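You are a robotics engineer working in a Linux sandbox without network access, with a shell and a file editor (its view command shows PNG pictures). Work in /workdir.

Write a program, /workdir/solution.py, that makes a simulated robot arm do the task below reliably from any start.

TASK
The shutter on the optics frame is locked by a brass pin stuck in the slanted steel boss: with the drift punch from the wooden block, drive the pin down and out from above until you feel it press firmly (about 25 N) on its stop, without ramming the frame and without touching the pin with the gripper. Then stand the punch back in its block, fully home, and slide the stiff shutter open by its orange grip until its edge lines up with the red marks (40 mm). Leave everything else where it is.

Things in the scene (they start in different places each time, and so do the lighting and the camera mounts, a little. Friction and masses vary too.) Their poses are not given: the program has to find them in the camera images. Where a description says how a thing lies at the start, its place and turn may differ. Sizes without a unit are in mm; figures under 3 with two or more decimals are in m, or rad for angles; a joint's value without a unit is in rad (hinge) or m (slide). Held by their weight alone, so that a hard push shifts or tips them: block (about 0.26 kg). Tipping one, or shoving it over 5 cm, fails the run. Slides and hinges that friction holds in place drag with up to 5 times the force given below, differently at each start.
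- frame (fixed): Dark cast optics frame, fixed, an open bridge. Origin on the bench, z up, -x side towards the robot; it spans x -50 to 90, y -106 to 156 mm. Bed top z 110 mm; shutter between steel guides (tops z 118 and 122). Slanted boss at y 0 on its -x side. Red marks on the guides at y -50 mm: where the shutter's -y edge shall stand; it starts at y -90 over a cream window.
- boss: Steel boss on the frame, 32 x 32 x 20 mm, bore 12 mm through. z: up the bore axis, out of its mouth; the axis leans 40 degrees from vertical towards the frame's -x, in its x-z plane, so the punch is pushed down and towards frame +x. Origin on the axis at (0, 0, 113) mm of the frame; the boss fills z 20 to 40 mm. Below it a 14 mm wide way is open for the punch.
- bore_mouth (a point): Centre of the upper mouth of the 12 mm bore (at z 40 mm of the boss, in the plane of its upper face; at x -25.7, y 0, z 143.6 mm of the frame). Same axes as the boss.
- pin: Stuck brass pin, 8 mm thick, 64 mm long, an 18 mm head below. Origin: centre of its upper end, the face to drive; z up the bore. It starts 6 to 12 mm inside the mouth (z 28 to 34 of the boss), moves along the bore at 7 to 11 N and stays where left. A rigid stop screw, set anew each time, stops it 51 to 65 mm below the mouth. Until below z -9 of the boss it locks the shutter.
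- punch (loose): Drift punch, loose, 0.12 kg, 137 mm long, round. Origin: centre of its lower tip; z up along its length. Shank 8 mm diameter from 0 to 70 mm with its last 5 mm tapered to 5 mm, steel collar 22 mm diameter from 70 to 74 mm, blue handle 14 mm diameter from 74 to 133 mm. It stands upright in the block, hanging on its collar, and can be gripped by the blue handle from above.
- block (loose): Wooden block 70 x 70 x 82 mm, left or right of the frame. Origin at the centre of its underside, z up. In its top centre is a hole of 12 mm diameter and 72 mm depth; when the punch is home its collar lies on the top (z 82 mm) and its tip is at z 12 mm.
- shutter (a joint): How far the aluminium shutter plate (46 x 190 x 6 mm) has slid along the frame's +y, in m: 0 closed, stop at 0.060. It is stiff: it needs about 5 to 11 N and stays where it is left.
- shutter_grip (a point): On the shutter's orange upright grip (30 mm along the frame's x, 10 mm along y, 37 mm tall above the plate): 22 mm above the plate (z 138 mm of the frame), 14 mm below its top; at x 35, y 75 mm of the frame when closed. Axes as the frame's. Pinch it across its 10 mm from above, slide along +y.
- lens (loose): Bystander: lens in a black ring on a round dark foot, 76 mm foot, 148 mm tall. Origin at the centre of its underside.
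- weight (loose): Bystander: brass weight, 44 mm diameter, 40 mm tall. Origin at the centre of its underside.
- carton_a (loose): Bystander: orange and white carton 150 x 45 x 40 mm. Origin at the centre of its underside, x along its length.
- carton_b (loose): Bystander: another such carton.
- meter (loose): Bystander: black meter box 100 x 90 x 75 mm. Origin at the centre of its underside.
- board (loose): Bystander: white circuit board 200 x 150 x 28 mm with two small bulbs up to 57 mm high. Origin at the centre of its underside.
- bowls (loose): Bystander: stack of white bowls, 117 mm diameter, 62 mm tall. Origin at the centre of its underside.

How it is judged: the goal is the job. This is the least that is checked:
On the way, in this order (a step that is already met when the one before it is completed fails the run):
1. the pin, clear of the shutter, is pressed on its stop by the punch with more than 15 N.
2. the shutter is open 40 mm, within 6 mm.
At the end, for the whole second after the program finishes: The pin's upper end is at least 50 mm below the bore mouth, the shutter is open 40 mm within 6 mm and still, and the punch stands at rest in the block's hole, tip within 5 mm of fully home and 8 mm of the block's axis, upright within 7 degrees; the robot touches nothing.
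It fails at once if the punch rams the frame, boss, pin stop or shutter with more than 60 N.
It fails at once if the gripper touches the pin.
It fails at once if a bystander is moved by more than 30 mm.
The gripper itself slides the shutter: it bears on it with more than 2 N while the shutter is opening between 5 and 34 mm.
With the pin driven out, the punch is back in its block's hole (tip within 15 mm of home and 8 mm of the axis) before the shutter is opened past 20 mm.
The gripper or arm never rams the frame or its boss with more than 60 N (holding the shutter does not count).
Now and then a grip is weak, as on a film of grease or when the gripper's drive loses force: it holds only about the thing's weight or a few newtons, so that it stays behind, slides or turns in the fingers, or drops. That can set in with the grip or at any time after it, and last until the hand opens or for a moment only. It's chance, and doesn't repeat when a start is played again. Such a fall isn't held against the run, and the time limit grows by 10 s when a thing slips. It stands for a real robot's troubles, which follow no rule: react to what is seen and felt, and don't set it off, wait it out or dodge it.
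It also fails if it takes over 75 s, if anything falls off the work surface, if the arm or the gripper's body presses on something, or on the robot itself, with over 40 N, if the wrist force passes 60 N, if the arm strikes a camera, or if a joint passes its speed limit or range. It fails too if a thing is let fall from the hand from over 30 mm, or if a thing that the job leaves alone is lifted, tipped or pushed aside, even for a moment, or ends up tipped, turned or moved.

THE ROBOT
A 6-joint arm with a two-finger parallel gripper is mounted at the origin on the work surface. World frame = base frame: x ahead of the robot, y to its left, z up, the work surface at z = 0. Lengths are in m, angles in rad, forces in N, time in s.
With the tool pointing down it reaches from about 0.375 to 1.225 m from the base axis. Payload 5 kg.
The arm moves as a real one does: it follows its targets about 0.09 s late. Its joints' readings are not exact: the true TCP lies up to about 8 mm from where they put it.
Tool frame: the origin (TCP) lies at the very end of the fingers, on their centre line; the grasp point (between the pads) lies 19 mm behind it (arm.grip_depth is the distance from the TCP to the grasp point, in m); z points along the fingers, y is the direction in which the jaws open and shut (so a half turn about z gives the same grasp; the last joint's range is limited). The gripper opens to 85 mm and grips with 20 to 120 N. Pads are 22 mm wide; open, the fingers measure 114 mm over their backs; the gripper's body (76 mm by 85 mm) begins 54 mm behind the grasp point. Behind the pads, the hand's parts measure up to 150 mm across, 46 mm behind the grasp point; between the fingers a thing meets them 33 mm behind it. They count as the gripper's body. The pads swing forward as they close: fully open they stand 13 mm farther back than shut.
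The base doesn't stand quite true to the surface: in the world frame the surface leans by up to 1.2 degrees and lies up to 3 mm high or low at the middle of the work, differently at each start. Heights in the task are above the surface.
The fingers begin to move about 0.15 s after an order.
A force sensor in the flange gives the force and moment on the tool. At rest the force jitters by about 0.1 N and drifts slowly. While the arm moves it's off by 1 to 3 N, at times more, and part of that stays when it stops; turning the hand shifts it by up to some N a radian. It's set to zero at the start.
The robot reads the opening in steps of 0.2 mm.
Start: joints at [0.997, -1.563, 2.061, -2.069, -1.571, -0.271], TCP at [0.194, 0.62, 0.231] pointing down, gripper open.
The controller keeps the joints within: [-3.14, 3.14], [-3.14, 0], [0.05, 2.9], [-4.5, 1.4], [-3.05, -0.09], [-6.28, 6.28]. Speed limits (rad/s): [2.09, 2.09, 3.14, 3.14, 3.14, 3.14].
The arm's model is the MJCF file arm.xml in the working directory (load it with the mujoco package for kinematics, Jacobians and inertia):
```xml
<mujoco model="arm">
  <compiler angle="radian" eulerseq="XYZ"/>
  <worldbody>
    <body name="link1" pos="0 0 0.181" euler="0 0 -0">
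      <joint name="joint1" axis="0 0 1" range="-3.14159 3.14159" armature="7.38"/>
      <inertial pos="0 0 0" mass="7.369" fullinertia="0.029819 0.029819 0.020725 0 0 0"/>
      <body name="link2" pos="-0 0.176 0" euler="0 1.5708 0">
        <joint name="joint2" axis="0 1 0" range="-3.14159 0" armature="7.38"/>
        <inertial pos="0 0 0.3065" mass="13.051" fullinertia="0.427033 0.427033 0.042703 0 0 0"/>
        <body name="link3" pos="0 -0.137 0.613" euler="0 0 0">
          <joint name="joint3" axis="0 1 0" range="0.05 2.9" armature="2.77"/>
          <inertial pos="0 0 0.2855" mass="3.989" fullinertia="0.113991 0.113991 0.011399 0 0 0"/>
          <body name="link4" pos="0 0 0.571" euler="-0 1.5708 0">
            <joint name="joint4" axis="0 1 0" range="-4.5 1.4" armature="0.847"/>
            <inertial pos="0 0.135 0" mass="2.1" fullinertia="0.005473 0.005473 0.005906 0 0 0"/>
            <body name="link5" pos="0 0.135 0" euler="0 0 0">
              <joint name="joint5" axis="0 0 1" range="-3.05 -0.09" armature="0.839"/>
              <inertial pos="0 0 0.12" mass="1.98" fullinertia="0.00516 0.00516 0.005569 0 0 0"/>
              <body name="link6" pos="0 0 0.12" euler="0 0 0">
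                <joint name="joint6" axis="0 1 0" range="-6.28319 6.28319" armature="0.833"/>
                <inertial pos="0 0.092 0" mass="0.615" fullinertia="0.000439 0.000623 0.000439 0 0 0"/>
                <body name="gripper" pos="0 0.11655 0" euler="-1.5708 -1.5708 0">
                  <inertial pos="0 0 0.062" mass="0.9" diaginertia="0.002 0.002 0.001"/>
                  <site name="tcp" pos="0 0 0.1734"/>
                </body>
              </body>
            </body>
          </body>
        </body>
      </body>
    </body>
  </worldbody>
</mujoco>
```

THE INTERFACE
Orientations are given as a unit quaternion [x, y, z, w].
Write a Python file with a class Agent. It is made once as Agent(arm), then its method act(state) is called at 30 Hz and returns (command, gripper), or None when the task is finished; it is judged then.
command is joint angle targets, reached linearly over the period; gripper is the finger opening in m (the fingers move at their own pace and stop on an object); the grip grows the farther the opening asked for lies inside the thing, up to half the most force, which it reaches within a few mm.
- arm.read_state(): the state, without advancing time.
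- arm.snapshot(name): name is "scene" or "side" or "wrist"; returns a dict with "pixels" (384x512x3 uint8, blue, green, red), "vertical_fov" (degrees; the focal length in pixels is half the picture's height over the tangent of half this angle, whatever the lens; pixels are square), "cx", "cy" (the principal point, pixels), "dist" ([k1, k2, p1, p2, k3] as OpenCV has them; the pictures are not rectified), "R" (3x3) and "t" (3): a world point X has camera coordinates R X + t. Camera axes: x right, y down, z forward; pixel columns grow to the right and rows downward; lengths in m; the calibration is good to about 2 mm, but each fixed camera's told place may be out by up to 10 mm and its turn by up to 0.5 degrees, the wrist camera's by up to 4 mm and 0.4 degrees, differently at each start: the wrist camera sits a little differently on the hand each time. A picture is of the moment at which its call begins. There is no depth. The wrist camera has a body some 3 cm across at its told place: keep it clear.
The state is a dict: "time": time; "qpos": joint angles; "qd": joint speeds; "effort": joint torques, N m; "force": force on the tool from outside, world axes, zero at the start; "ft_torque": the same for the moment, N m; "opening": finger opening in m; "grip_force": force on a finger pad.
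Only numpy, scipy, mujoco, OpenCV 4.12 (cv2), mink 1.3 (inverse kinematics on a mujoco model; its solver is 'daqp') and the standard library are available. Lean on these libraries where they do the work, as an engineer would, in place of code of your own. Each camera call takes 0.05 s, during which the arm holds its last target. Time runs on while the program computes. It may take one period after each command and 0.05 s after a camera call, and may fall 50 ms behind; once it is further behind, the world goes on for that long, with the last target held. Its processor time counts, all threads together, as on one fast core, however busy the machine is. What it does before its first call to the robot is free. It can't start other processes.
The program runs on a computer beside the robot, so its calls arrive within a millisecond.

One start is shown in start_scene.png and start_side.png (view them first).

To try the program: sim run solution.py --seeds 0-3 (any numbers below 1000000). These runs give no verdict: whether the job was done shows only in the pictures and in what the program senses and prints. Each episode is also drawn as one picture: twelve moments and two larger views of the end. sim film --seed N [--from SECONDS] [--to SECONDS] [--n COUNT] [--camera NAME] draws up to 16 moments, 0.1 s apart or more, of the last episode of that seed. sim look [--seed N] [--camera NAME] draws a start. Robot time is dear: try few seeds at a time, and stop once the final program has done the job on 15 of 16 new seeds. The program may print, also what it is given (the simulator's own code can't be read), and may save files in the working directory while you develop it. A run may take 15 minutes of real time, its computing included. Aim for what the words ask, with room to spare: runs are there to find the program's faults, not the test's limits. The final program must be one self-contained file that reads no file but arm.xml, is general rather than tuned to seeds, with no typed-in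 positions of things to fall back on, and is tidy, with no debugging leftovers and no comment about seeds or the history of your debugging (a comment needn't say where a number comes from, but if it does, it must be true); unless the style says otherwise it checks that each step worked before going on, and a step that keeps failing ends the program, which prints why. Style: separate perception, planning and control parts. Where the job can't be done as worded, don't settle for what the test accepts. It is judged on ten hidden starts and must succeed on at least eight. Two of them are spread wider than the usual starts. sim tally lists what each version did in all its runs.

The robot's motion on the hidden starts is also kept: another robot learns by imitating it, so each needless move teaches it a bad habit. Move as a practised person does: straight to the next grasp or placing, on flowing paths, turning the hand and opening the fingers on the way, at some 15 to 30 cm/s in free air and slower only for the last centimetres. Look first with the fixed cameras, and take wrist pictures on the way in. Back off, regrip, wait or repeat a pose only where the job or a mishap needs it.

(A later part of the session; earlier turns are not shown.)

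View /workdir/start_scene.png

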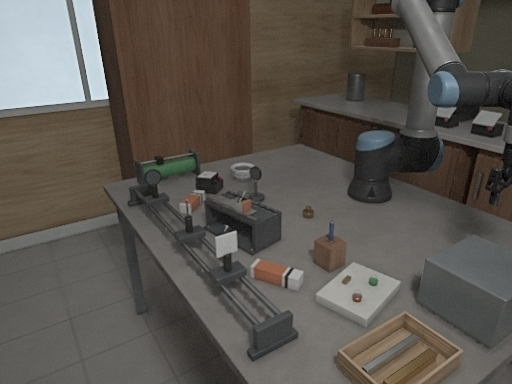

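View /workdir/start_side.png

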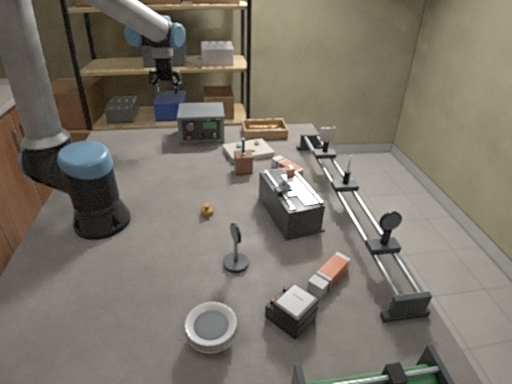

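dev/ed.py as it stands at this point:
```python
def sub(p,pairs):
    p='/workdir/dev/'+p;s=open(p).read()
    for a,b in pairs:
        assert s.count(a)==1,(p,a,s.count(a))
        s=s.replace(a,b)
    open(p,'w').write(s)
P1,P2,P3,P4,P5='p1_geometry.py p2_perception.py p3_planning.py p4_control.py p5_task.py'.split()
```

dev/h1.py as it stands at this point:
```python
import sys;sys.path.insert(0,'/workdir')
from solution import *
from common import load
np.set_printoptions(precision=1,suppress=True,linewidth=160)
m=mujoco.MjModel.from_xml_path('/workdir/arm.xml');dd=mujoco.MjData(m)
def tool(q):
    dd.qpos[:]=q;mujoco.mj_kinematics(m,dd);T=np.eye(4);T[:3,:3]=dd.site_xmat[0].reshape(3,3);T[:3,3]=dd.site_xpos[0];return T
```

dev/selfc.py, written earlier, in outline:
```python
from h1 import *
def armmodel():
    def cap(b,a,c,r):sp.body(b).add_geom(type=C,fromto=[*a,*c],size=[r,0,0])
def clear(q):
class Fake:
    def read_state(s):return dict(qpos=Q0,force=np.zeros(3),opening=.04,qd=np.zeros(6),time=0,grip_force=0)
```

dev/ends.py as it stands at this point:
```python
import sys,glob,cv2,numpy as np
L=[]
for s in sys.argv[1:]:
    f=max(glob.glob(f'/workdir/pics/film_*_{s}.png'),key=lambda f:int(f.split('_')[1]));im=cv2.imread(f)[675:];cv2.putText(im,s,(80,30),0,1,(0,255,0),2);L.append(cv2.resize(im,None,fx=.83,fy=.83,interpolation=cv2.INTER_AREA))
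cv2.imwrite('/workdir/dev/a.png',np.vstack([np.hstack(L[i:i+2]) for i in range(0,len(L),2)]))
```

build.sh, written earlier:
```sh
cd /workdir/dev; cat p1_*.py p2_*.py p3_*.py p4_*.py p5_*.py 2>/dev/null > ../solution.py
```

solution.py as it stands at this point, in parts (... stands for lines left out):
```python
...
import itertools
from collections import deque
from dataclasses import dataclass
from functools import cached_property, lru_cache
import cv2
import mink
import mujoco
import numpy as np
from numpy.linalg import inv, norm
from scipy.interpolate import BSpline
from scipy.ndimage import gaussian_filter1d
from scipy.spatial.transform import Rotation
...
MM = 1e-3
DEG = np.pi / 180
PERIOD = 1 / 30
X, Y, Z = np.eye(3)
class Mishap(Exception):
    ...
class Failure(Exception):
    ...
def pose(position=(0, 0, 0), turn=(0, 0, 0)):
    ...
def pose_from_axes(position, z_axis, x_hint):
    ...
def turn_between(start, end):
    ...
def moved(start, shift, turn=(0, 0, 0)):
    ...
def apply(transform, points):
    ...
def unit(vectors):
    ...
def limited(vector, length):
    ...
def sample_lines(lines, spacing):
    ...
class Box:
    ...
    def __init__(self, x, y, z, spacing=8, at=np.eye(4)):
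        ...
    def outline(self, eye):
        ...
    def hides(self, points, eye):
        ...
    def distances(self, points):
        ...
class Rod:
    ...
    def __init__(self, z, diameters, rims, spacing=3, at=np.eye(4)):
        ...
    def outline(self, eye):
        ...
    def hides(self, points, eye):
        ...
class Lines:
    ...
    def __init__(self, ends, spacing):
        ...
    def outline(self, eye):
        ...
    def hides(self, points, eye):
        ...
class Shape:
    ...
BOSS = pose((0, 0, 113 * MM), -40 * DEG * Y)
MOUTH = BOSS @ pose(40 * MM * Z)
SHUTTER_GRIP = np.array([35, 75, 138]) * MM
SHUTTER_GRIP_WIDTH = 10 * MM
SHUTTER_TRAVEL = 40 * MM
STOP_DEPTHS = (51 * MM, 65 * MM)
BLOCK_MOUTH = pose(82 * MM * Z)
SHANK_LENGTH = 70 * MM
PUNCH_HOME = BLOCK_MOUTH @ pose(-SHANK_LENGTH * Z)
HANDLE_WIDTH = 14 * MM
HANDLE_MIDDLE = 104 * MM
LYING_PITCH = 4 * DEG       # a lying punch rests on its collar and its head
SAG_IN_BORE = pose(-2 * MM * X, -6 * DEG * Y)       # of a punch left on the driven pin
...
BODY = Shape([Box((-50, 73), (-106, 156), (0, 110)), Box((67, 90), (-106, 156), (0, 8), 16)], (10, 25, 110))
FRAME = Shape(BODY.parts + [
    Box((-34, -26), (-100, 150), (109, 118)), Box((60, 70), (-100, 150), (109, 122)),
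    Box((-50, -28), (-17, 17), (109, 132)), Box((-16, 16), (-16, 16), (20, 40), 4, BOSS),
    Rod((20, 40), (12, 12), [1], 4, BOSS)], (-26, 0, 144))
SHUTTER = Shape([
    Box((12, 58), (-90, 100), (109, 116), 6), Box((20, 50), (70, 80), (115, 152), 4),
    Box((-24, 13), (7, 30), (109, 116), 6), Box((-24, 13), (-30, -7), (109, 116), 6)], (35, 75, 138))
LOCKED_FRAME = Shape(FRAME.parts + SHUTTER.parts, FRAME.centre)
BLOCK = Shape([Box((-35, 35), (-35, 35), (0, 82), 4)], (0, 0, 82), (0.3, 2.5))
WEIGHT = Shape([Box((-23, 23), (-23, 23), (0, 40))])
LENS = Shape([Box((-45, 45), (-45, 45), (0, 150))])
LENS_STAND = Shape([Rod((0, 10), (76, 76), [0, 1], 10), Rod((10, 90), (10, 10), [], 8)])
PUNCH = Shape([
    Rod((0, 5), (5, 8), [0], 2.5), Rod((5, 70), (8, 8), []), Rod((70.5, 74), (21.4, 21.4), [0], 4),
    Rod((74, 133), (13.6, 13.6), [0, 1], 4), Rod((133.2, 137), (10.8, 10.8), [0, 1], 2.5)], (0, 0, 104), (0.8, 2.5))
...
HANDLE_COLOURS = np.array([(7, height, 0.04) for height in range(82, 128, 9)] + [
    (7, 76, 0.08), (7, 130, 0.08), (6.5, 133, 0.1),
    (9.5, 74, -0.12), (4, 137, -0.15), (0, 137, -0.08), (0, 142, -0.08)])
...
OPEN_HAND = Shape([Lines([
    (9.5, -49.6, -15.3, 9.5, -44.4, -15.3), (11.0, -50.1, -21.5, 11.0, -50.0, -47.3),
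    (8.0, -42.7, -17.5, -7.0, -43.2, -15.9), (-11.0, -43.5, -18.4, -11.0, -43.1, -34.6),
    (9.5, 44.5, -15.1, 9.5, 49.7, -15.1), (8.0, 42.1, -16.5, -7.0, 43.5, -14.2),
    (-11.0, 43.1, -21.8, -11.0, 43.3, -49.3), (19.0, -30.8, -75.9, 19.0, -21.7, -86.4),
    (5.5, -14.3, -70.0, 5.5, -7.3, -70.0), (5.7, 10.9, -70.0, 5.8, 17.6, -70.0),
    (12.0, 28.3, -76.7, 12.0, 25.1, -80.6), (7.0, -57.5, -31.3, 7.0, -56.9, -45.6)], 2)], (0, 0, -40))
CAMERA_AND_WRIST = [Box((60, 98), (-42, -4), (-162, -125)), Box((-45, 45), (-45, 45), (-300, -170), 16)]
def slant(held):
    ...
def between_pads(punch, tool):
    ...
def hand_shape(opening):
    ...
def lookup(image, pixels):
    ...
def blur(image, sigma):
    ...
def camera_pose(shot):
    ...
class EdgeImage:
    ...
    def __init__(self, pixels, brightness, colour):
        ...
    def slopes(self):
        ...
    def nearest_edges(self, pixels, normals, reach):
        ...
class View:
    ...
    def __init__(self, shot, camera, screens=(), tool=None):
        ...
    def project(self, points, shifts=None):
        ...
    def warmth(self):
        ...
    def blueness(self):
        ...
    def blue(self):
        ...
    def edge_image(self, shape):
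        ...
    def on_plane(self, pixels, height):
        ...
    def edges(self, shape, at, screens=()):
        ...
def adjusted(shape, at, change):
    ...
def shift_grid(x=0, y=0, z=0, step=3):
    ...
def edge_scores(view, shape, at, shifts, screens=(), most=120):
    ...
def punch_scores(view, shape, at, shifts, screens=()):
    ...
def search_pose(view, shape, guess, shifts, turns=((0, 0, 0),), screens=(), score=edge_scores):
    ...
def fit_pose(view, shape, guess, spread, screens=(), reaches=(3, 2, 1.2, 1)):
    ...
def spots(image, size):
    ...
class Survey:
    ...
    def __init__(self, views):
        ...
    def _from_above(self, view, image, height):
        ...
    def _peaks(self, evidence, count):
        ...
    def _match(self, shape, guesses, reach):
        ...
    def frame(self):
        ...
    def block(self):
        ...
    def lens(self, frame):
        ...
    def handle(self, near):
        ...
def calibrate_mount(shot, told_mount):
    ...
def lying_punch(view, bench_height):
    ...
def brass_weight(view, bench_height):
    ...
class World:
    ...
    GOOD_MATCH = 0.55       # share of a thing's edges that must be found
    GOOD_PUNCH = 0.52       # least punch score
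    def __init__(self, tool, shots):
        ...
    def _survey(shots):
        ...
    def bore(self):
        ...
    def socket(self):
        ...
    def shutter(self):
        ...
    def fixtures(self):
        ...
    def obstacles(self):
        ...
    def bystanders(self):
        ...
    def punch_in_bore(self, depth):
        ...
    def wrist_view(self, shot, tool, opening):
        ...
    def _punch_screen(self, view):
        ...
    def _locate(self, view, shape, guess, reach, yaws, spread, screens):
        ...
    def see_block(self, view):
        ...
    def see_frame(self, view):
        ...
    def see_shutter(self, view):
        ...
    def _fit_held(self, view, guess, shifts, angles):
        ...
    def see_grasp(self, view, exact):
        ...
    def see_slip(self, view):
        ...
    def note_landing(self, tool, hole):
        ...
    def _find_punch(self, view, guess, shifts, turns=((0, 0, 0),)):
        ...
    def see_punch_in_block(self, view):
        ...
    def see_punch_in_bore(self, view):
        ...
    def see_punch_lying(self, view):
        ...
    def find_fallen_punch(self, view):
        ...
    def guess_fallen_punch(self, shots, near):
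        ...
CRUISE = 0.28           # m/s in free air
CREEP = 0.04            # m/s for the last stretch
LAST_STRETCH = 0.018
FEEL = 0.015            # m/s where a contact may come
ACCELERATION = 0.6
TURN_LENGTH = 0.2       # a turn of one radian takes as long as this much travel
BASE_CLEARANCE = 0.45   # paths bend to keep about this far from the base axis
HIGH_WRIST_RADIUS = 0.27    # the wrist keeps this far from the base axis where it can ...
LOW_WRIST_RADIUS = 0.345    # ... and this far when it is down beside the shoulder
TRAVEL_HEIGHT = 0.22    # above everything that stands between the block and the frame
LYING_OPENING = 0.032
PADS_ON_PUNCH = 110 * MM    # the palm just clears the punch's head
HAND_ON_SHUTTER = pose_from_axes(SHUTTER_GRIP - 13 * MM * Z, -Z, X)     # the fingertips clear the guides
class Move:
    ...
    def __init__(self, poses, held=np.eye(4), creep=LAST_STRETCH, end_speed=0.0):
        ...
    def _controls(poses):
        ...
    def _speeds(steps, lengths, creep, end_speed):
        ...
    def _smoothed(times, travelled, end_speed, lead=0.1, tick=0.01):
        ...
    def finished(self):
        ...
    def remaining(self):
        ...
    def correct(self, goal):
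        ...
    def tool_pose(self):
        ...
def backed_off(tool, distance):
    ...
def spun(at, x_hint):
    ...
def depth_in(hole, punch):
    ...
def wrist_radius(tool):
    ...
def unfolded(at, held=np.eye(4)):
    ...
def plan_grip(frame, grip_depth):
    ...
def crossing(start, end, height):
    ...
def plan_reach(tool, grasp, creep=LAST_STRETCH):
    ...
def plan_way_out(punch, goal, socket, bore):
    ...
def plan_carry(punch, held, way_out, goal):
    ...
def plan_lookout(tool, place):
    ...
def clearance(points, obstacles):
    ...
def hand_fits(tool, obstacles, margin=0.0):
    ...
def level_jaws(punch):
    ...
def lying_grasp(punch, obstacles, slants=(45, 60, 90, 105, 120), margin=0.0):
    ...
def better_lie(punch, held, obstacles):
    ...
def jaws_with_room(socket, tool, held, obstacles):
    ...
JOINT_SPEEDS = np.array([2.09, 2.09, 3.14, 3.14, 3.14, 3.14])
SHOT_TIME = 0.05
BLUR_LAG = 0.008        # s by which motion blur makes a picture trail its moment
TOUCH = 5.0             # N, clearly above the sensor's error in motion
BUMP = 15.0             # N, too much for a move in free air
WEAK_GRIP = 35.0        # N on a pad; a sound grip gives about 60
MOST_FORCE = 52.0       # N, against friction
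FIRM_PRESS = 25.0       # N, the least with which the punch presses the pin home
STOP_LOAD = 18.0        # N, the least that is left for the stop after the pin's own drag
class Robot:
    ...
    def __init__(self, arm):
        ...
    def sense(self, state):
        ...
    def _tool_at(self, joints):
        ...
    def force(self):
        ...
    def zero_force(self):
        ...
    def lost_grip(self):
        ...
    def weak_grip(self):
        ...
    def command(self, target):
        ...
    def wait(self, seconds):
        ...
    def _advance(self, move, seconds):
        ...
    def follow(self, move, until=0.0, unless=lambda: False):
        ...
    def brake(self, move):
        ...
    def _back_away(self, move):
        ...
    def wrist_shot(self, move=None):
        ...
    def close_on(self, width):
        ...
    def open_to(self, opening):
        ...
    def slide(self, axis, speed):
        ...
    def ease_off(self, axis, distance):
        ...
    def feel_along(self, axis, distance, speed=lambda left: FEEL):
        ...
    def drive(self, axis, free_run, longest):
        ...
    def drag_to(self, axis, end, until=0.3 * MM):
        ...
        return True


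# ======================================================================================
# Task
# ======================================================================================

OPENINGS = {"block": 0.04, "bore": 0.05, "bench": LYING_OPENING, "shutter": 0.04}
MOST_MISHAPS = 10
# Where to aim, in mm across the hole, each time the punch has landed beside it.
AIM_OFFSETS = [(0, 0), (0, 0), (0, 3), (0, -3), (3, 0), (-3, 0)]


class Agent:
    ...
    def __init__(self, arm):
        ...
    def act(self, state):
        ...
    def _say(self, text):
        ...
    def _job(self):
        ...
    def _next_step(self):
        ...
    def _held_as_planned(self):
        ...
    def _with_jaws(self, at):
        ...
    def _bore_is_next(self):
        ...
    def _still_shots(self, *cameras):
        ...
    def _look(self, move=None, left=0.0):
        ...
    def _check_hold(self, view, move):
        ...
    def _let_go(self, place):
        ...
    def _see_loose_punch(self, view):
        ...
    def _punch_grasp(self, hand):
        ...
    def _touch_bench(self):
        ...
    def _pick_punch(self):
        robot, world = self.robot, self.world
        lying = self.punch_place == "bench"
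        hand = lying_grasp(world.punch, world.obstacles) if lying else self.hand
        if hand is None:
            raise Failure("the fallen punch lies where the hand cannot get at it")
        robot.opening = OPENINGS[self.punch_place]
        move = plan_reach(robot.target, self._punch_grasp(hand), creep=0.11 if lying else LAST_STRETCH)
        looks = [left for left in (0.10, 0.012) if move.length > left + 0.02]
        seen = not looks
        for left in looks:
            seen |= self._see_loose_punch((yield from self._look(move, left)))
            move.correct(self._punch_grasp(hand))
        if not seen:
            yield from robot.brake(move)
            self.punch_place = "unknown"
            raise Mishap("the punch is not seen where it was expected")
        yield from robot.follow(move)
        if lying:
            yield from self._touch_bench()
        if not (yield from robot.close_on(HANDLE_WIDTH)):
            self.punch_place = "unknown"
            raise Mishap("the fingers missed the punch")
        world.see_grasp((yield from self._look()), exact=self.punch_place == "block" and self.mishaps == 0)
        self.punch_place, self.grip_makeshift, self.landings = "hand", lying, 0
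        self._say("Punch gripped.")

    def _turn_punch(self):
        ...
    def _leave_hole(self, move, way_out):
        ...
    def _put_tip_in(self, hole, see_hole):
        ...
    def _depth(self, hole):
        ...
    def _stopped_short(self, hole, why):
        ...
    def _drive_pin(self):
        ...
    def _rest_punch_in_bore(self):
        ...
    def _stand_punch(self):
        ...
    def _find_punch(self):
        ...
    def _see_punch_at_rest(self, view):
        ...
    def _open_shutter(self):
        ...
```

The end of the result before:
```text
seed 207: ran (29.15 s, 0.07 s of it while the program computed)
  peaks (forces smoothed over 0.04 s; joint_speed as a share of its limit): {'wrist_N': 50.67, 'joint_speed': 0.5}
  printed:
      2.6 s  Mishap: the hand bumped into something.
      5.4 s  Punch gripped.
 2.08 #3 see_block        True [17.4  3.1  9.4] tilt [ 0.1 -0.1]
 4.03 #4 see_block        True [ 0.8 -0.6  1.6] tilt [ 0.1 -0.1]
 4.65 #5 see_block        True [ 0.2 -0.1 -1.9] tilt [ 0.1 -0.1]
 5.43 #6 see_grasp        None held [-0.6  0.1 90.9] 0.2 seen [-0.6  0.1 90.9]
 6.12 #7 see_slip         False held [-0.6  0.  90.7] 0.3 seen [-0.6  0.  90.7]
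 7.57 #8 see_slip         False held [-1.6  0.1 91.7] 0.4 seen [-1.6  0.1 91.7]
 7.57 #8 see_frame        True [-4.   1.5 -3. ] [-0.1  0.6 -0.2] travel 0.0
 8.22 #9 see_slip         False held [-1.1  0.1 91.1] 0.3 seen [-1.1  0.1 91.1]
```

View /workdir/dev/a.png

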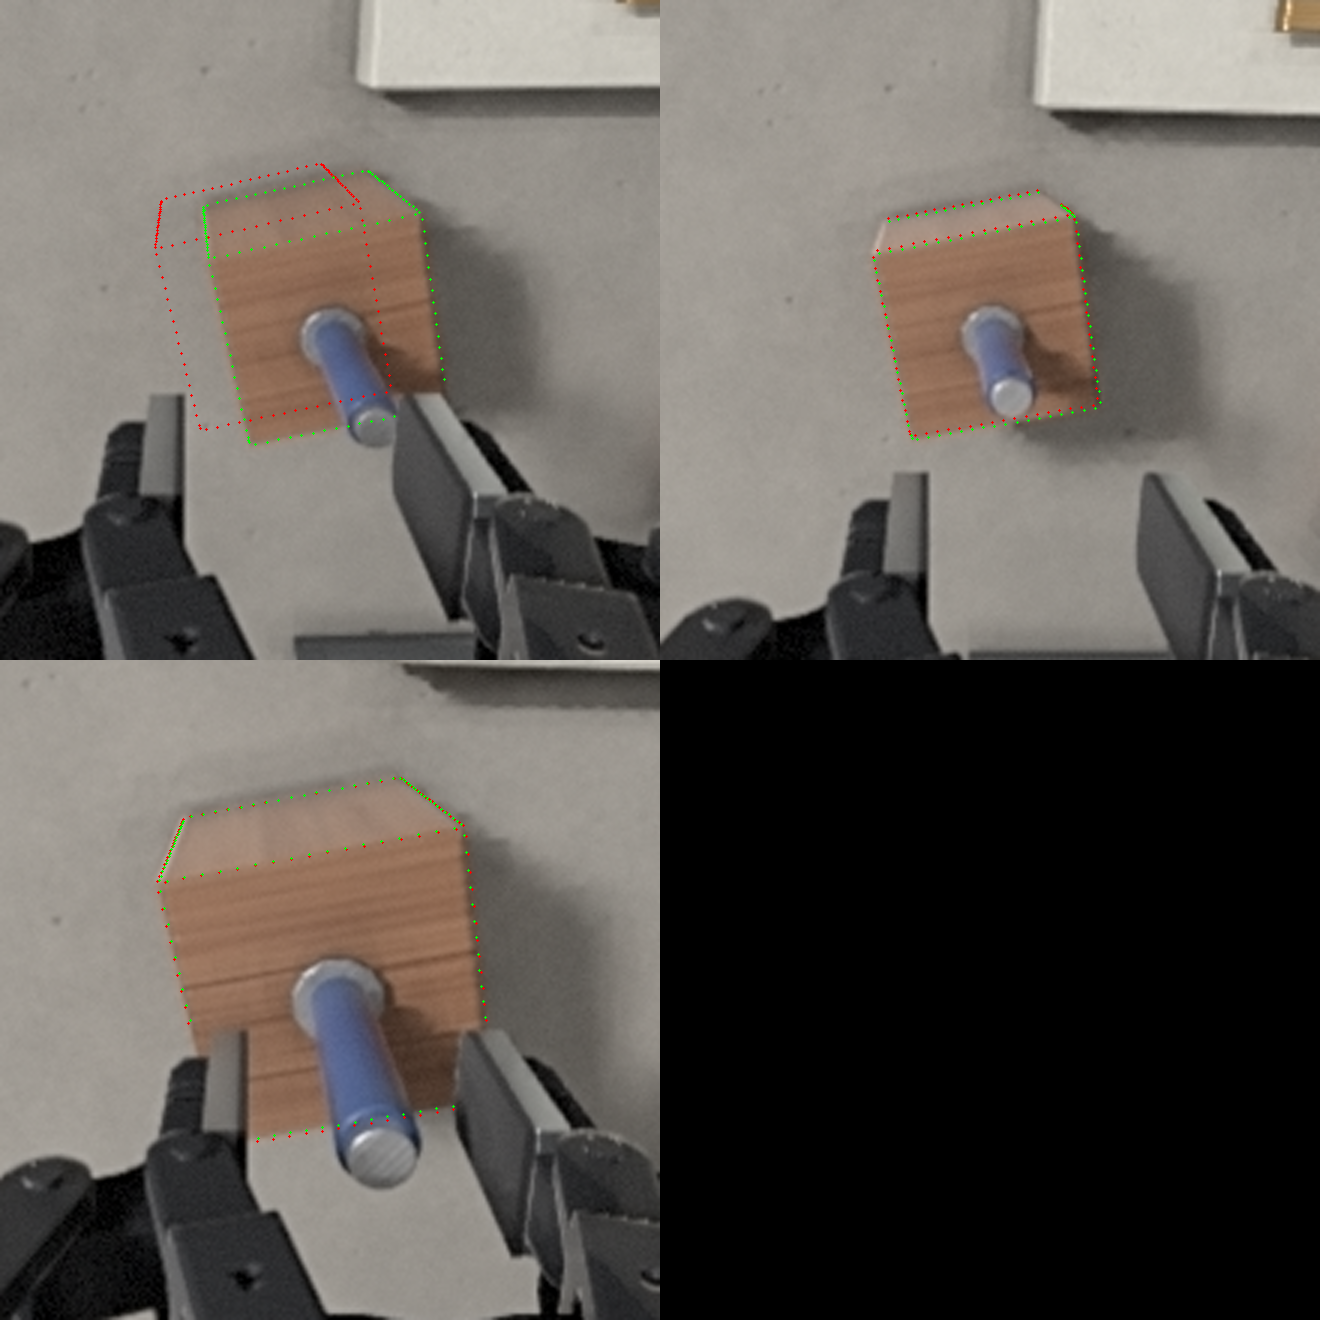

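```bash
cd /workdir/dev; python - <<'E'
from ed import *
sub(P5,[("""        robot.opening = OPENINGS[self.punch_place]
        move""","""        robot.opening = max(robot.opening, OPENINGS[self.punch_place])      # wide until the aim is corrected
        move"""),
("""            move.correct(self._punch_grasp(hand))
""","""            move.correct(self._punch_grasp(hand))
            robot.opening = OPENINGS[self.punch_place]
"""),
('"block": 0.04,','"block": 0.05,')])
E
cd ..; sh dev/build.sh; cd dev; cat > t27.py <<'E'
from h1 import *
from selfc import Fake
import os;os.chdir('/workdir')
T0=Robot(Fake()).tool
def pts(P):return apply(P,np.outer(np.linspace(.075,.137,14),Z))
def gap(tool,o,points,r):
    q=apply(inv(tool),points);return min(p.distances(q).min() for p in hand_shape(round(o,3)).parts[2:])-r
def approach(G0,G,P,o0,o1):
    m=plan_reach(T0,G0);tl=None;tr=[]
    while not m.finished:
        m.clock+=.01
        if tl is None and m.remaining<.10:tl=m.clock+.083
        if tl and abs(m.clock-tl)<.005:m.correct(G)
        o=o0 if tl is None else max(o1,o0-.15*max(0,m.clock+.09-tl-.15))
        if m.remaining<.15:tr.append(gap(m.tool_pose(),o,pts(P),.007))
    return min(tr)/MM
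for fx,fy,yaw in((.6,0,0),(.68,-.15,20),(.6,.15,-20),(.5,0,0),(.44,0,0)):
  for b in((-.2,.24),(-.1,-.3)):
    F=pose((fx,fy,0),yaw*DEG*Z);B=F@pose((*b,0));hand,j=plan_grip(F,.019);P=spun(B@PUNCH_HOME,F[:3,:3]@j);G=P@hand
    res=[min(approach(moved(G,np.r_[e*np.cos(a),e*np.sin(a),dz]),G,P,*o) for a in np.arange(0,6.28,.785) for dz in(-.012,)) for e,o in((.017,(.04,.04)),(.02,(.085,.05)),(.028,(.085,.05)))]
    m=plan_reach(G,F@HAND_ON_SHUTTER);a=[];c=[];grip=apply(F,SHUTTER.parts[1].edges[:,:3]);rest=apply(F,np.vstack([p.edges[:,:3] for p in FRAME.parts[2:6]]))
    while not m.finished:m.clock+=.01;t=m.tool_pose();a.append(gap(t,.04,pts(P),.007));c.append((gap(t,.04,grip,0),gap(t,.04,rest,0)))
    H=inv(hand);S=spun(B@BLOCK_MOUTH,F[:3,:3]@j);bore=spun(F@MOUTH,F[:3,:3]@j);m=plan_carry(P,H,plan_way_out(P,bore,S,bore),bore@pose(.005*Z));d=[]
    while not m.finished:
        m.clock+=.01
        if m.remaining>.04:d.append(clearance(apply(m.tool_pose()@H,np.outer(np.linspace(0,.1,5),Z)),[(LOCKED_FRAME,F)]))
    print(fx,yaw,b,round(slant(H)/DEG),'approach old/20/28',np.round(res),'leave',round(min(a)/MM),'shutter',np.min(c,0)/MM,'carry',round(min(d)/MM))
E
python t27.py
```

```text
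0.6 0 (-0.2, 0.24) 0 approach old/20/28 [-3.  9.  5.] leave 13 shutter [15.  15.2] carry 46
0.6 0 (-0.1, -0.3) 0 approach old/20/28 [-3.  9.  5.] leave 13 shutter [14.9 15.2] carry 46
0.68 20 (-0.2, 0.24) 0 approach old/20/28 [-2. 10.  6.] leave 13 shutter [15.  15.2] carry 46
0.68 20 (-0.1, -0.3) 0 approach old/20/28 [-2. 10.  6.] leave 13 shutter [14.9 15.2] carry 46
0.6 -20 (-0.2, 0.24) 0 approach old/20/28 [-3.  9.  6.] leave 13 shutter [15.  15.2] carry 46
0.6 -20 (-0.1, -0.3) 0 approach old/20/28 [-4.  9.  6.] leave 13 shutter [14.9 15.2] carry 46
0.5 0 (-0.2, 0.24) 20 approach old/20/28 [-3.  9.  4.] leave 13 shutter [15.  15.2] carry 45
0.5 0 (-0.1, -0.3) 20 approach old/20/28 [-5.  9.  3.] leave 12 shutter [14.9 15.2] carry 46
0.44 0 (-0.2, 0.24) 30 approach old/20/28 [-0.  9.  5.] leave 13 shutter [15.  15.2] carry 44
0.44 0 (-0.1, -0.3) 30 approach old/20/28 [-4.  9.  4.] leave 13 shutter [14.9 15.2] carry 44
```

```bash
cd /workdir; sed -i 's/"block": 0.05,/"block": 0.06,/' dev/p5_task.py; sh dev/build.sh; md5sum solution.py; sim run solution.py --seeds 207 | grep -v drawn; sim run solution.py --seeds 300-303
```

```text
327a393bb1259da67b289b399e87b841  solution.py
seed 207: ran (24.87 s, 0.07 s of it while the program computed)
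  peaks (forces smoothed over 0.04 s; joint_speed as a share of its limit): {'wrist_N': 29.95, 'joint_speed': 0.5}
  printed:
      3.6 s  Punch gripped.
     11.8 s  Pin 64.9 mm deep, pressed with 26.2 N after a drag of 9.5 N.
     17.3 s  Punch 70.3 mm deep in its block.
     23.5 s  Shutter open 40.7 mm.
     23.5 s  Done.
1 run
seed 300: ran (28.87 s, 0.13 s of it while the program computed)
  peaks (forces smoothed over 0.04 s; joint_speed as a share of its limit): {'wrist_N': 31.78, 'joint_speed': 0.63}
  printed:
      3.4 s  Punch gripped.
      3.7 s  Mishap: the grip went weak.
      5.6 s  Punch 82.2 mm deep in its block.
      7.0 s  Punch gripped.
     14.2 s  Pin 52.8 mm deep, pressed with 25.2 N after a drag of 9.1 N.
     21.2 s  Punch 71.8 mm deep in its block.
     27.5 s  Shutter open 41.0 mm.
     27.5 s  Done.
seed 301: ran (26.06 s, 0.09 s of it while the program computed)
  peaks (forces smoothed over 0.04 s; joint_speed as a share of its limit): {'wrist_N': 31.31, 'joint_speed': 0.62}
  printed:
      5.3 s  Punch gripped.
     13.1 s  Pin 64.7 mm deep, pressed with 24.4 N after a drag of 8.9 N.
     18.3 s  Punch 70.2 mm deep in its block.
     24.7 s  Shutter open 40.5 mm.
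     24.7 s  Done.
seed 302: ran (22.98 s, 0.15 s of it while the program computed)
  peaks (forces smoothed over 0.04 s; joint_speed as a share of its limit): {'wrist_N': 32.31, 'joint_speed': 0.62}
  printed:
      3.6 s  Punch gripped.
     10.0 s  Pin 52.1 mm deep, pressed with 24.8 N after a drag of 8.8 N.
     15.3 s  Punch 70.3 mm deep in its block.
     21.6 s  Shutter open 40.6 mm.
     21.6 s  Done.
seed 303: ran (25.67 s, 0.14 s of it while the program computed)
  peaks (forces smoothed over 0.04 s; joint_speed as a share of its limit): {'wrist_N': 32.06, 'joint_speed': 0.59}
  printed:
      5.7 s  Punch gripped.
     12.6 s  Pin 57.2 mm deep, pressed with 24.8 N after a drag of 8.8 N.
     17.9 s  Punch 70.2 mm deep in its block.
     24.3 s  Shutter open 41.0 mm.
     24.3 s  Done.
seed 300 drawn, picture: /workdir/pics/film_116_300.png
seed 301 drawn, picture: /workdir/pics/film_116_301.png
seed 302 drawn, picture: /workdir/pics/film_116_302.png
seed 303 drawn, picture: /workdir/pics/film_116_303.png
4 run
```

```bash
cd /workdir; sim run solution.py --seeds 304-307 | grep -v drawn; python dev/ends.py 300 301 302 303 304 305 306 307
```

View /workdir/dev/a.png

```text
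seed 304: ran (25.19 s, 0.09 s of it while the program computed)
  peaks (forces smoothed over 0.04 s; joint_speed as a share of its limit): {'wrist_N': 30.49, 'joint_speed': 0.54}
  printed:
      5.3 s  Punch gripped.
     11.9 s  Pin 54.2 mm deep, pressed with 24.5 N after a drag of 8.3 N.
     17.2 s  Punch 70.1 mm deep in its block.
     23.8 s  Shutter open 40.5 mm.
     23.8 s  Done.
seed 305: ran (24.42 s, 0.09 s of it while the program computed)
  peaks (forces smoothed over 0.04 s; joint_speed as a share of its limit): {'wrist_N': 31.03, 'joint_speed': 0.52}
  printed:
      3.6 s  Punch gripped.
     11.0 s  Pin 58.6 mm deep, pressed with 25.8 N after a drag of 9.1 N.
     16.6 s  Punch 70.3 mm deep in its block.
     23.1 s  Shutter open 40.7 mm.
     23.1 s  Done.
seed 306: ran (26.11 s, 0.11 s of it while the program computed)
  peaks (forces smoothed over 0.04 s; joint_speed as a share of its limit): {'wrist_N': 30.87, 'joint_speed': 0.52}
  printed:
      5.9 s  Punch gripped.
     12.6 s  Pin 54.3 mm deep, pressed with 25.4 N after a drag of 9.0 N.
     18.1 s  Punch 70.3 mm deep in its block.
     24.8 s  Shutter open 40.5 mm.
     24.8 s  Done.
seed 307: ran (26.02 s, 0.09 s of it while the program computed)
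  peaks (forces smoothed over 0.04 s; joint_speed as a share of its limit): {'wrist_N': 31.34, 'joint_speed': 0.6}
  printed:
      5.8 s  Punch gripped.
     13.2 s  Pin 61.5 mm deep, pressed with 25.0 N after a drag of 8.9 N.
     18.3 s  Punch 70.2 mm deep in its block.
     24.7 s  Shutter open 40.3 mm.
     24.7 s  Done.
4 run
```

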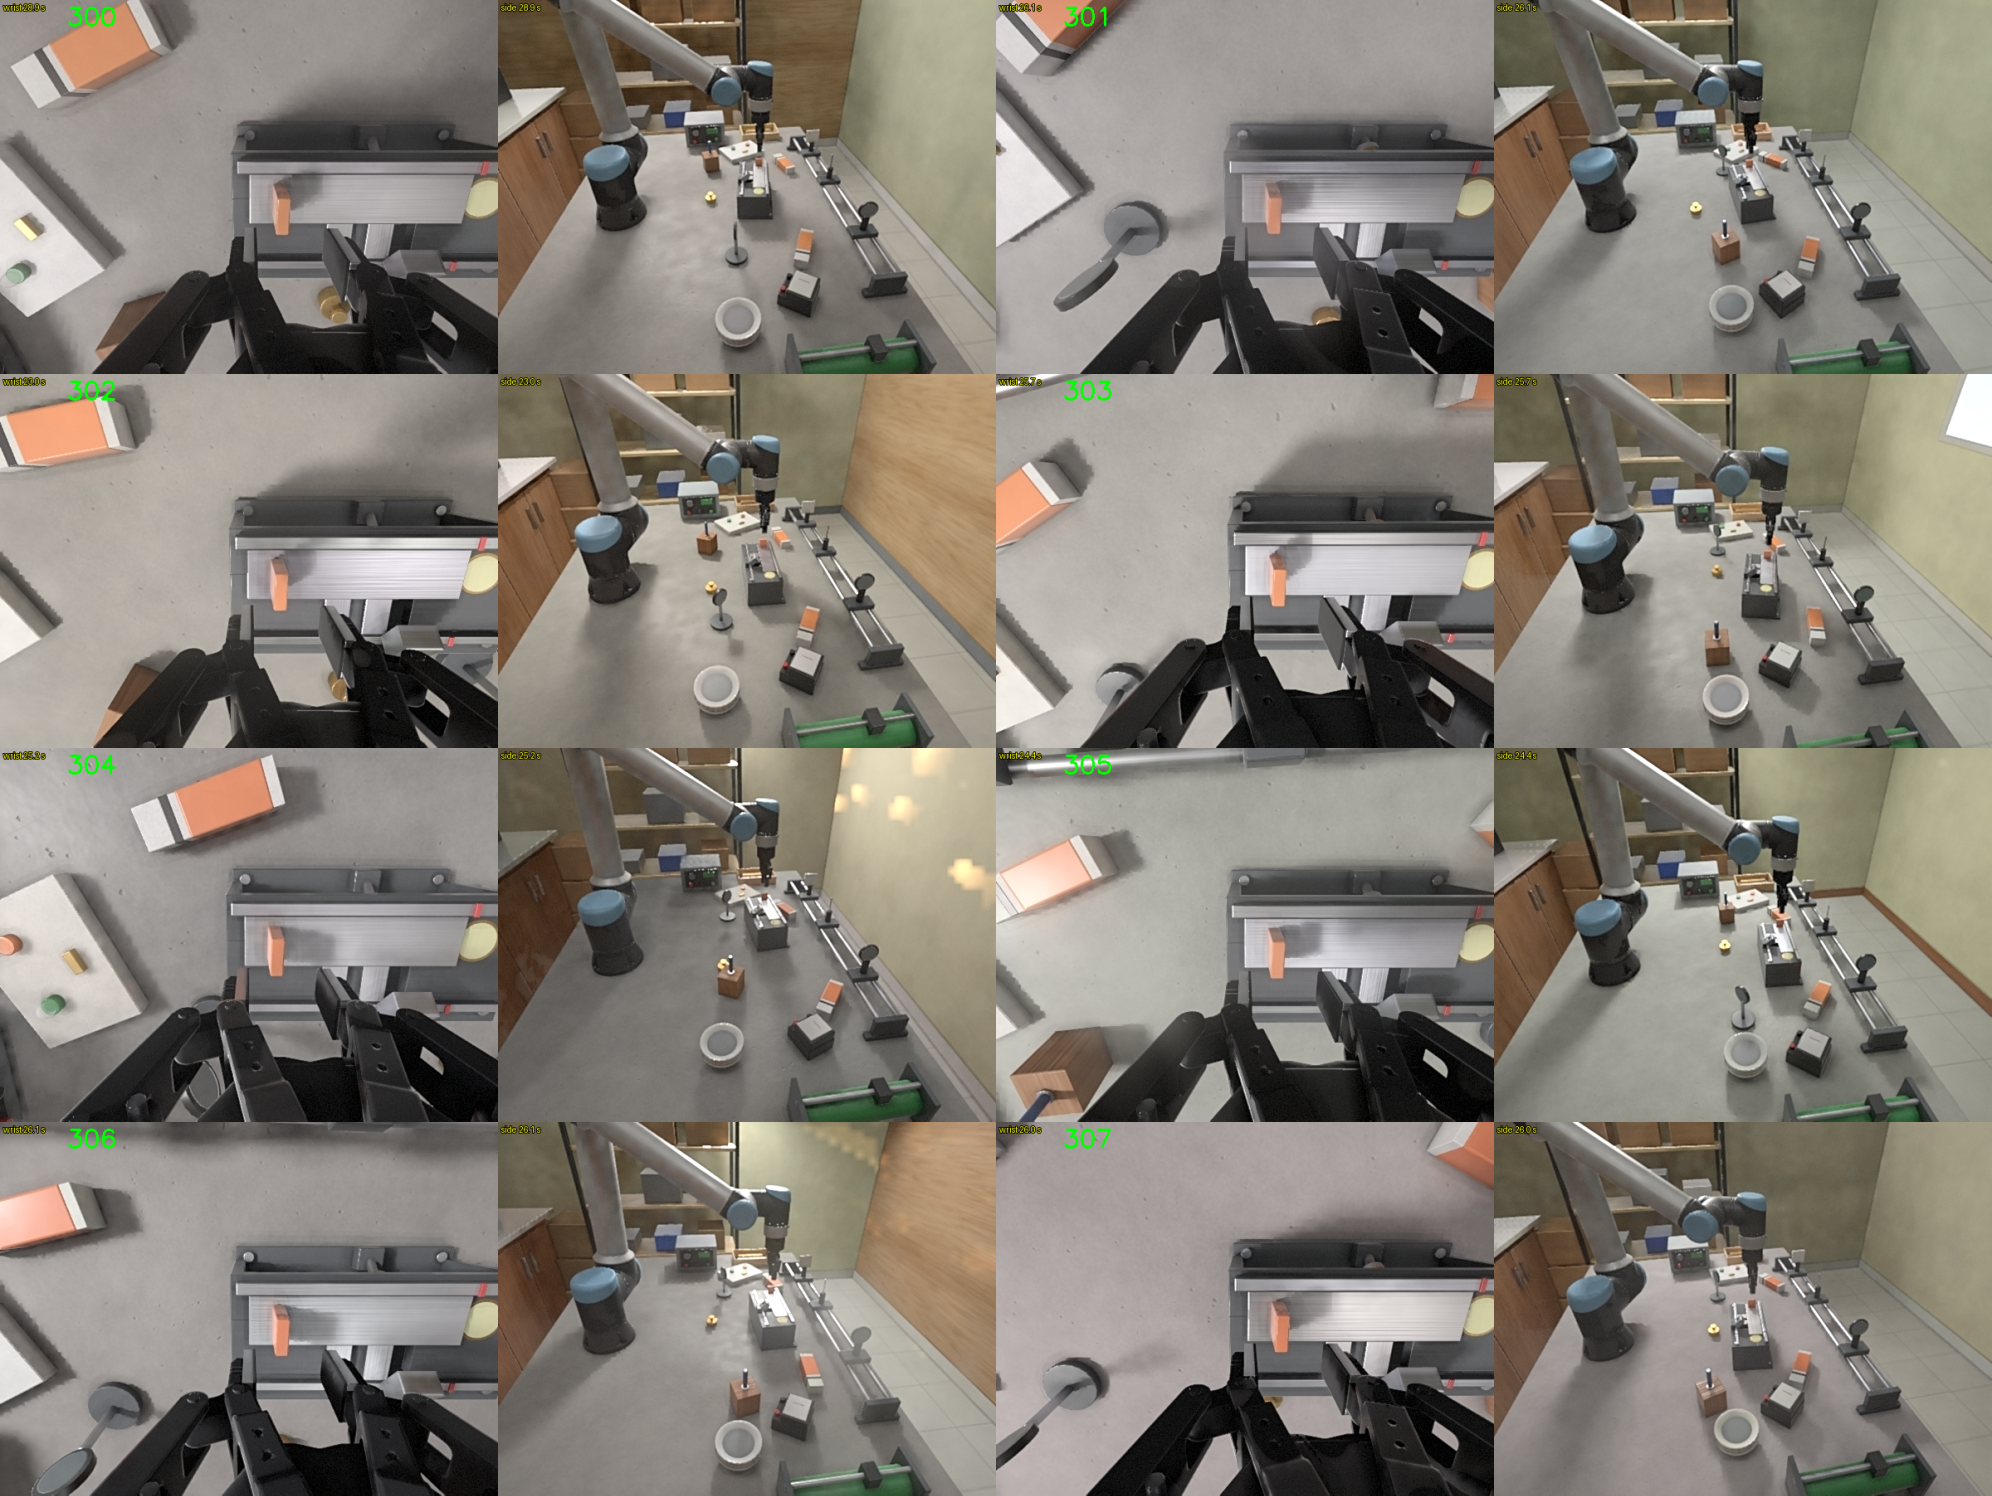

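```bash
cd /workdir; sim run solution.py --seeds 308-311 | grep -v drawn; sim run solution.py --seeds 312-315 | grep -v drawn; python dev/ends.py 308 309 310 311 312 313 314 315
```

View /workdir/dev/a.png

```text
seed 308: ran (26.83 s, 0.13 s of it while the program computed)
  peaks (forces smoothed over 0.04 s; joint_speed as a share of its limit): {'wrist_N': 31.83, 'joint_speed': 0.54}
  printed:
      5.7 s  Punch gripped.
     13.5 s  Pin 62.5 mm deep, pressed with 25.6 N after a drag of 9.2 N.
     18.9 s  Punch 70.2 mm deep in its block.
     25.5 s  Shutter open 40.5 mm.
     25.5 s  Done.
seed 309: ran (23.89 s, 0.12 s of it while the program computed)
  peaks (forces smoothed over 0.04 s; joint_speed as a share of its limit): {'wrist_N': 32.17, 'joint_speed': 0.55}
  printed:
      4.0 s  Punch gripped.
     11.5 s  Pin 61.2 mm deep, pressed with 24.6 N after a drag of 8.4 N.
     16.8 s  Punch 70.3 mm deep in its block.
     22.5 s  Shutter open 40.3 mm.
     22.5 s  Done.
seed 310: ran (25.82 s, 0.12 s of it while the program computed)
  peaks (forces smoothed over 0.04 s; joint_speed as a share of its limit): {'wrist_N': 30.67, 'joint_speed': 0.49}
  printed:
      5.3 s  Punch gripped.
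     12.4 s  Pin 57.2 mm deep, pressed with 25.3 N after a drag of 8.7 N.
     17.8 s  Punch 70.1 mm deep in its block.
     24.5 s  Shutter open 39.2 mm.
     24.5 s  Done.
seed 311: ran (26.29 s, 0.12 s of it while the program computed)
  peaks (forces smoothed over 0.04 s; joint_speed as a share of its limit): {'wrist_N': 29.91, 'joint_speed': 0.52}
  printed:
      5.8 s  Punch gripped.
     13.4 s  Pin 63.0 mm deep, pressed with 25.8 N after a drag of 8.7 N.
     18.5 s  Punch 70.2 mm deep in its block.
     24.9 s  Shutter open 40.5 mm.
     24.9 s  Done.
4 run
seed 312: ran (24.86 s, 0.12 s of it while the program computed)
  peaks (forces smoothed over 0.04 s; joint_speed as a share of its limit): {'wrist_N': 30.78, 'joint_speed': 0.57}
  printed:
      3.5 s  Punch gripped.
     11.7 s  Pin 64.7 mm deep, pressed with 25.6 N after a drag of 8.8 N.
     17.1 s  Punch 70.4 mm deep in its block.
     23.5 s  Shutter open 40.6 mm.
     23.5 s  Done.
seed 313: ran (24.77 s, 0.13 s of it while the program computed)
  peaks (forces smoothed over 0.04 s; joint_speed as a share of its limit): {'wrist_N': 31.55, 'joint_speed': 0.57}
  printed:
      3.8 s  Punch gripped.
     11.6 s  Pin 62.9 mm deep, pressed with 24.9 N after a drag of 8.5 N.
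     17.1 s  Punch 70.4 mm deep in its block.
     23.4 s  Shutter open 40.9 mm.
     23.4 s  Done.
seed 314: ran (27.12 s, 0.15 s of it while the program computed)
  peaks (forces smoothed over 0.04 s; joint_speed as a share of its limit): {'wrist_N': 31.46, 'joint_speed': 0.54}
  printed:
      5.9 s  Punch gripped.
     13.7 s  Pin 62.0 mm deep, pressed with 25.9 N after a drag of 9.5 N.
     19.1 s  Punch 70.3 mm deep in its block.
     25.8 s  Shutter open 40.3 mm.
     25.8 s  Done.
seed 315: ran (25.18 s, 0.15 s of it while the program computed)
  peaks (forces smoothed over 0.04 s; joint_speed as a share of its limit): {'wrist_N': 32.11, 'joint_speed': 0.62}
  printed:
      5.1 s  Punch gripped.
     11.9 s  Pin 55.8 mm deep, pressed with 24.1 N after a drag of 8.4 N.
     17.3 s  Punch 70.2 mm deep in its block.
     23.8 s  Shutter open 40.9 mm.
     23.8 s  Done.
4 run
```

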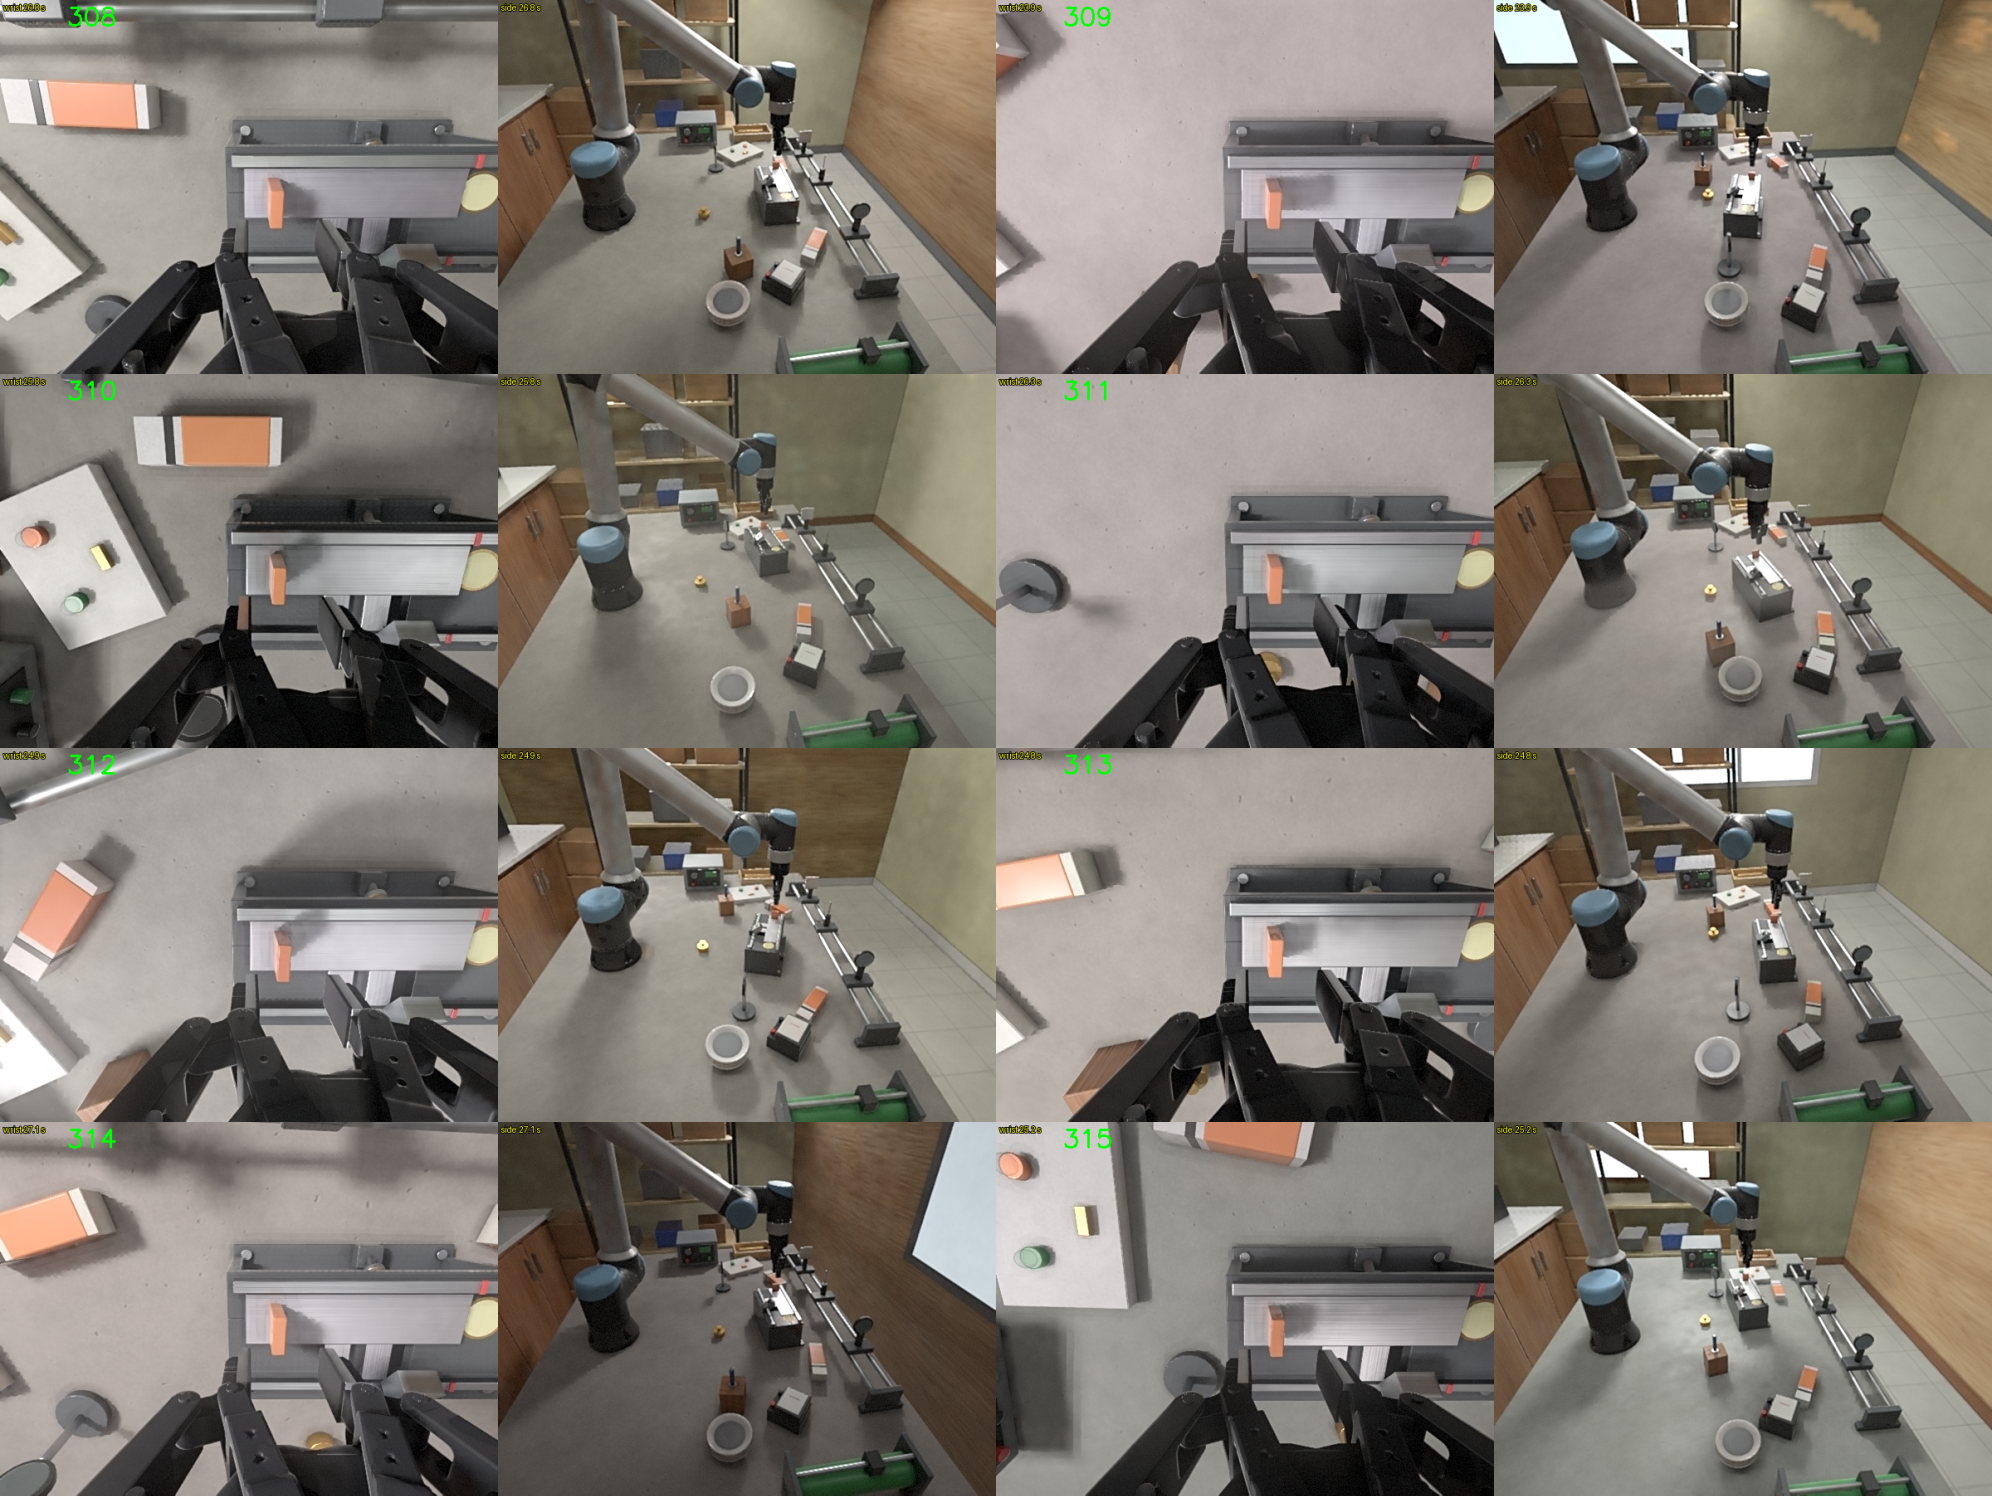

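```bash
cd /workdir; sim tally | tail -14; md5sum solution.py; wc -l solution.py; grep -nEi "seed|debug|todo|pickle|open\(|imwrite|from_xml" solution.py; awk 'length>120' solution.py | wc -l; grep -n "^import\|^from" solution.py
```

```text
version 1, dev/probe0.py: 1 runs, on seeds 0; peak wrist force 0 N, highest fall 0 mm, largest shift of a thing to be left alone 0 mm
version 2, dev/probe0.py: 64 runs, on seeds 0-63; peak wrist force 0 N, highest fall 0 mm, largest shift of a thing to be left alone 0 mm
version 3, dev/probe1.py: 2 runs, on seeds 0,2; peak wrist force 2 N, highest fall 0 mm, largest shift of a thing to be left alone 0 mm
version 4, dev/logged.py: 1 runs, on seeds 0; peak wrist force 38 N, highest fall 0 mm, largest shift of a thing to be left alone 0 mm
version 5, dev/logged.py: 2 runs, on seeds 1-2; peak wrist force 32 N, highest fall 0 mm, largest shift of a thing to be left alone 0 mm
version 6, dev/collect.py: 8 runs, on seeds 1,4,6,9-10,12,14-15; peak wrist force 59 N, highest fall 0 mm, largest shift of a thing to be left alone 0 mm
version 7, dev/probe2.py: 1 runs, on seeds 10; peak wrist force 1 N, highest fall 0 mm, largest shift of a thing to be left alone 0 mm
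version 8, dev/logged.py: 6 runs, on seeds 1-3,5,7-8; peak wrist force 33 N, highest fall 0 mm, largest shift of a thing to be left alone 0 mm
version 9, dev/inject.py: 11 runs, on seeds 3,55,100-102; peak wrist force 71 N, highest fall 151 mm, largest shift of a thing to be left alone 2 mm
version 10, dev/logged.py: 7 runs, on seeds 1,39,55-56,101,207; peak wrist force 51 N, highest fall 0 mm, largest shift of a thing to be left alone 0 mm
version 11, solution.py: 8 runs, on seeds 200-207; peak wrist force 50 N, highest fall 0 mm, largest shift of a thing to be left alone 0 mm
version 12, solution.py as it stands: 17 runs, on seeds 207,300-315; peak wrist force 32 N, highest fall 0 mm, largest shift of a thing to be left alone 0 mm
327a393bb1259da67b289b399e87b841  solution.py
1534 solution.py
1004:        model = mujoco.MjModel.from_xml_path("arm.xml")
0
6:import itertools
7:from collections import deque
8:from dataclasses import dataclass
9:from functools import cached_property, lru_cache
11:import cv2
12:import mink
13:import mujoco
14:import numpy as np
15:from numpy.linalg import inv, norm
16:from scipy.interpolate import BSpline
17:from scipy.ndimage import gaussian_filter1d
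18:from scipy.spatial.transform import Rotation
```

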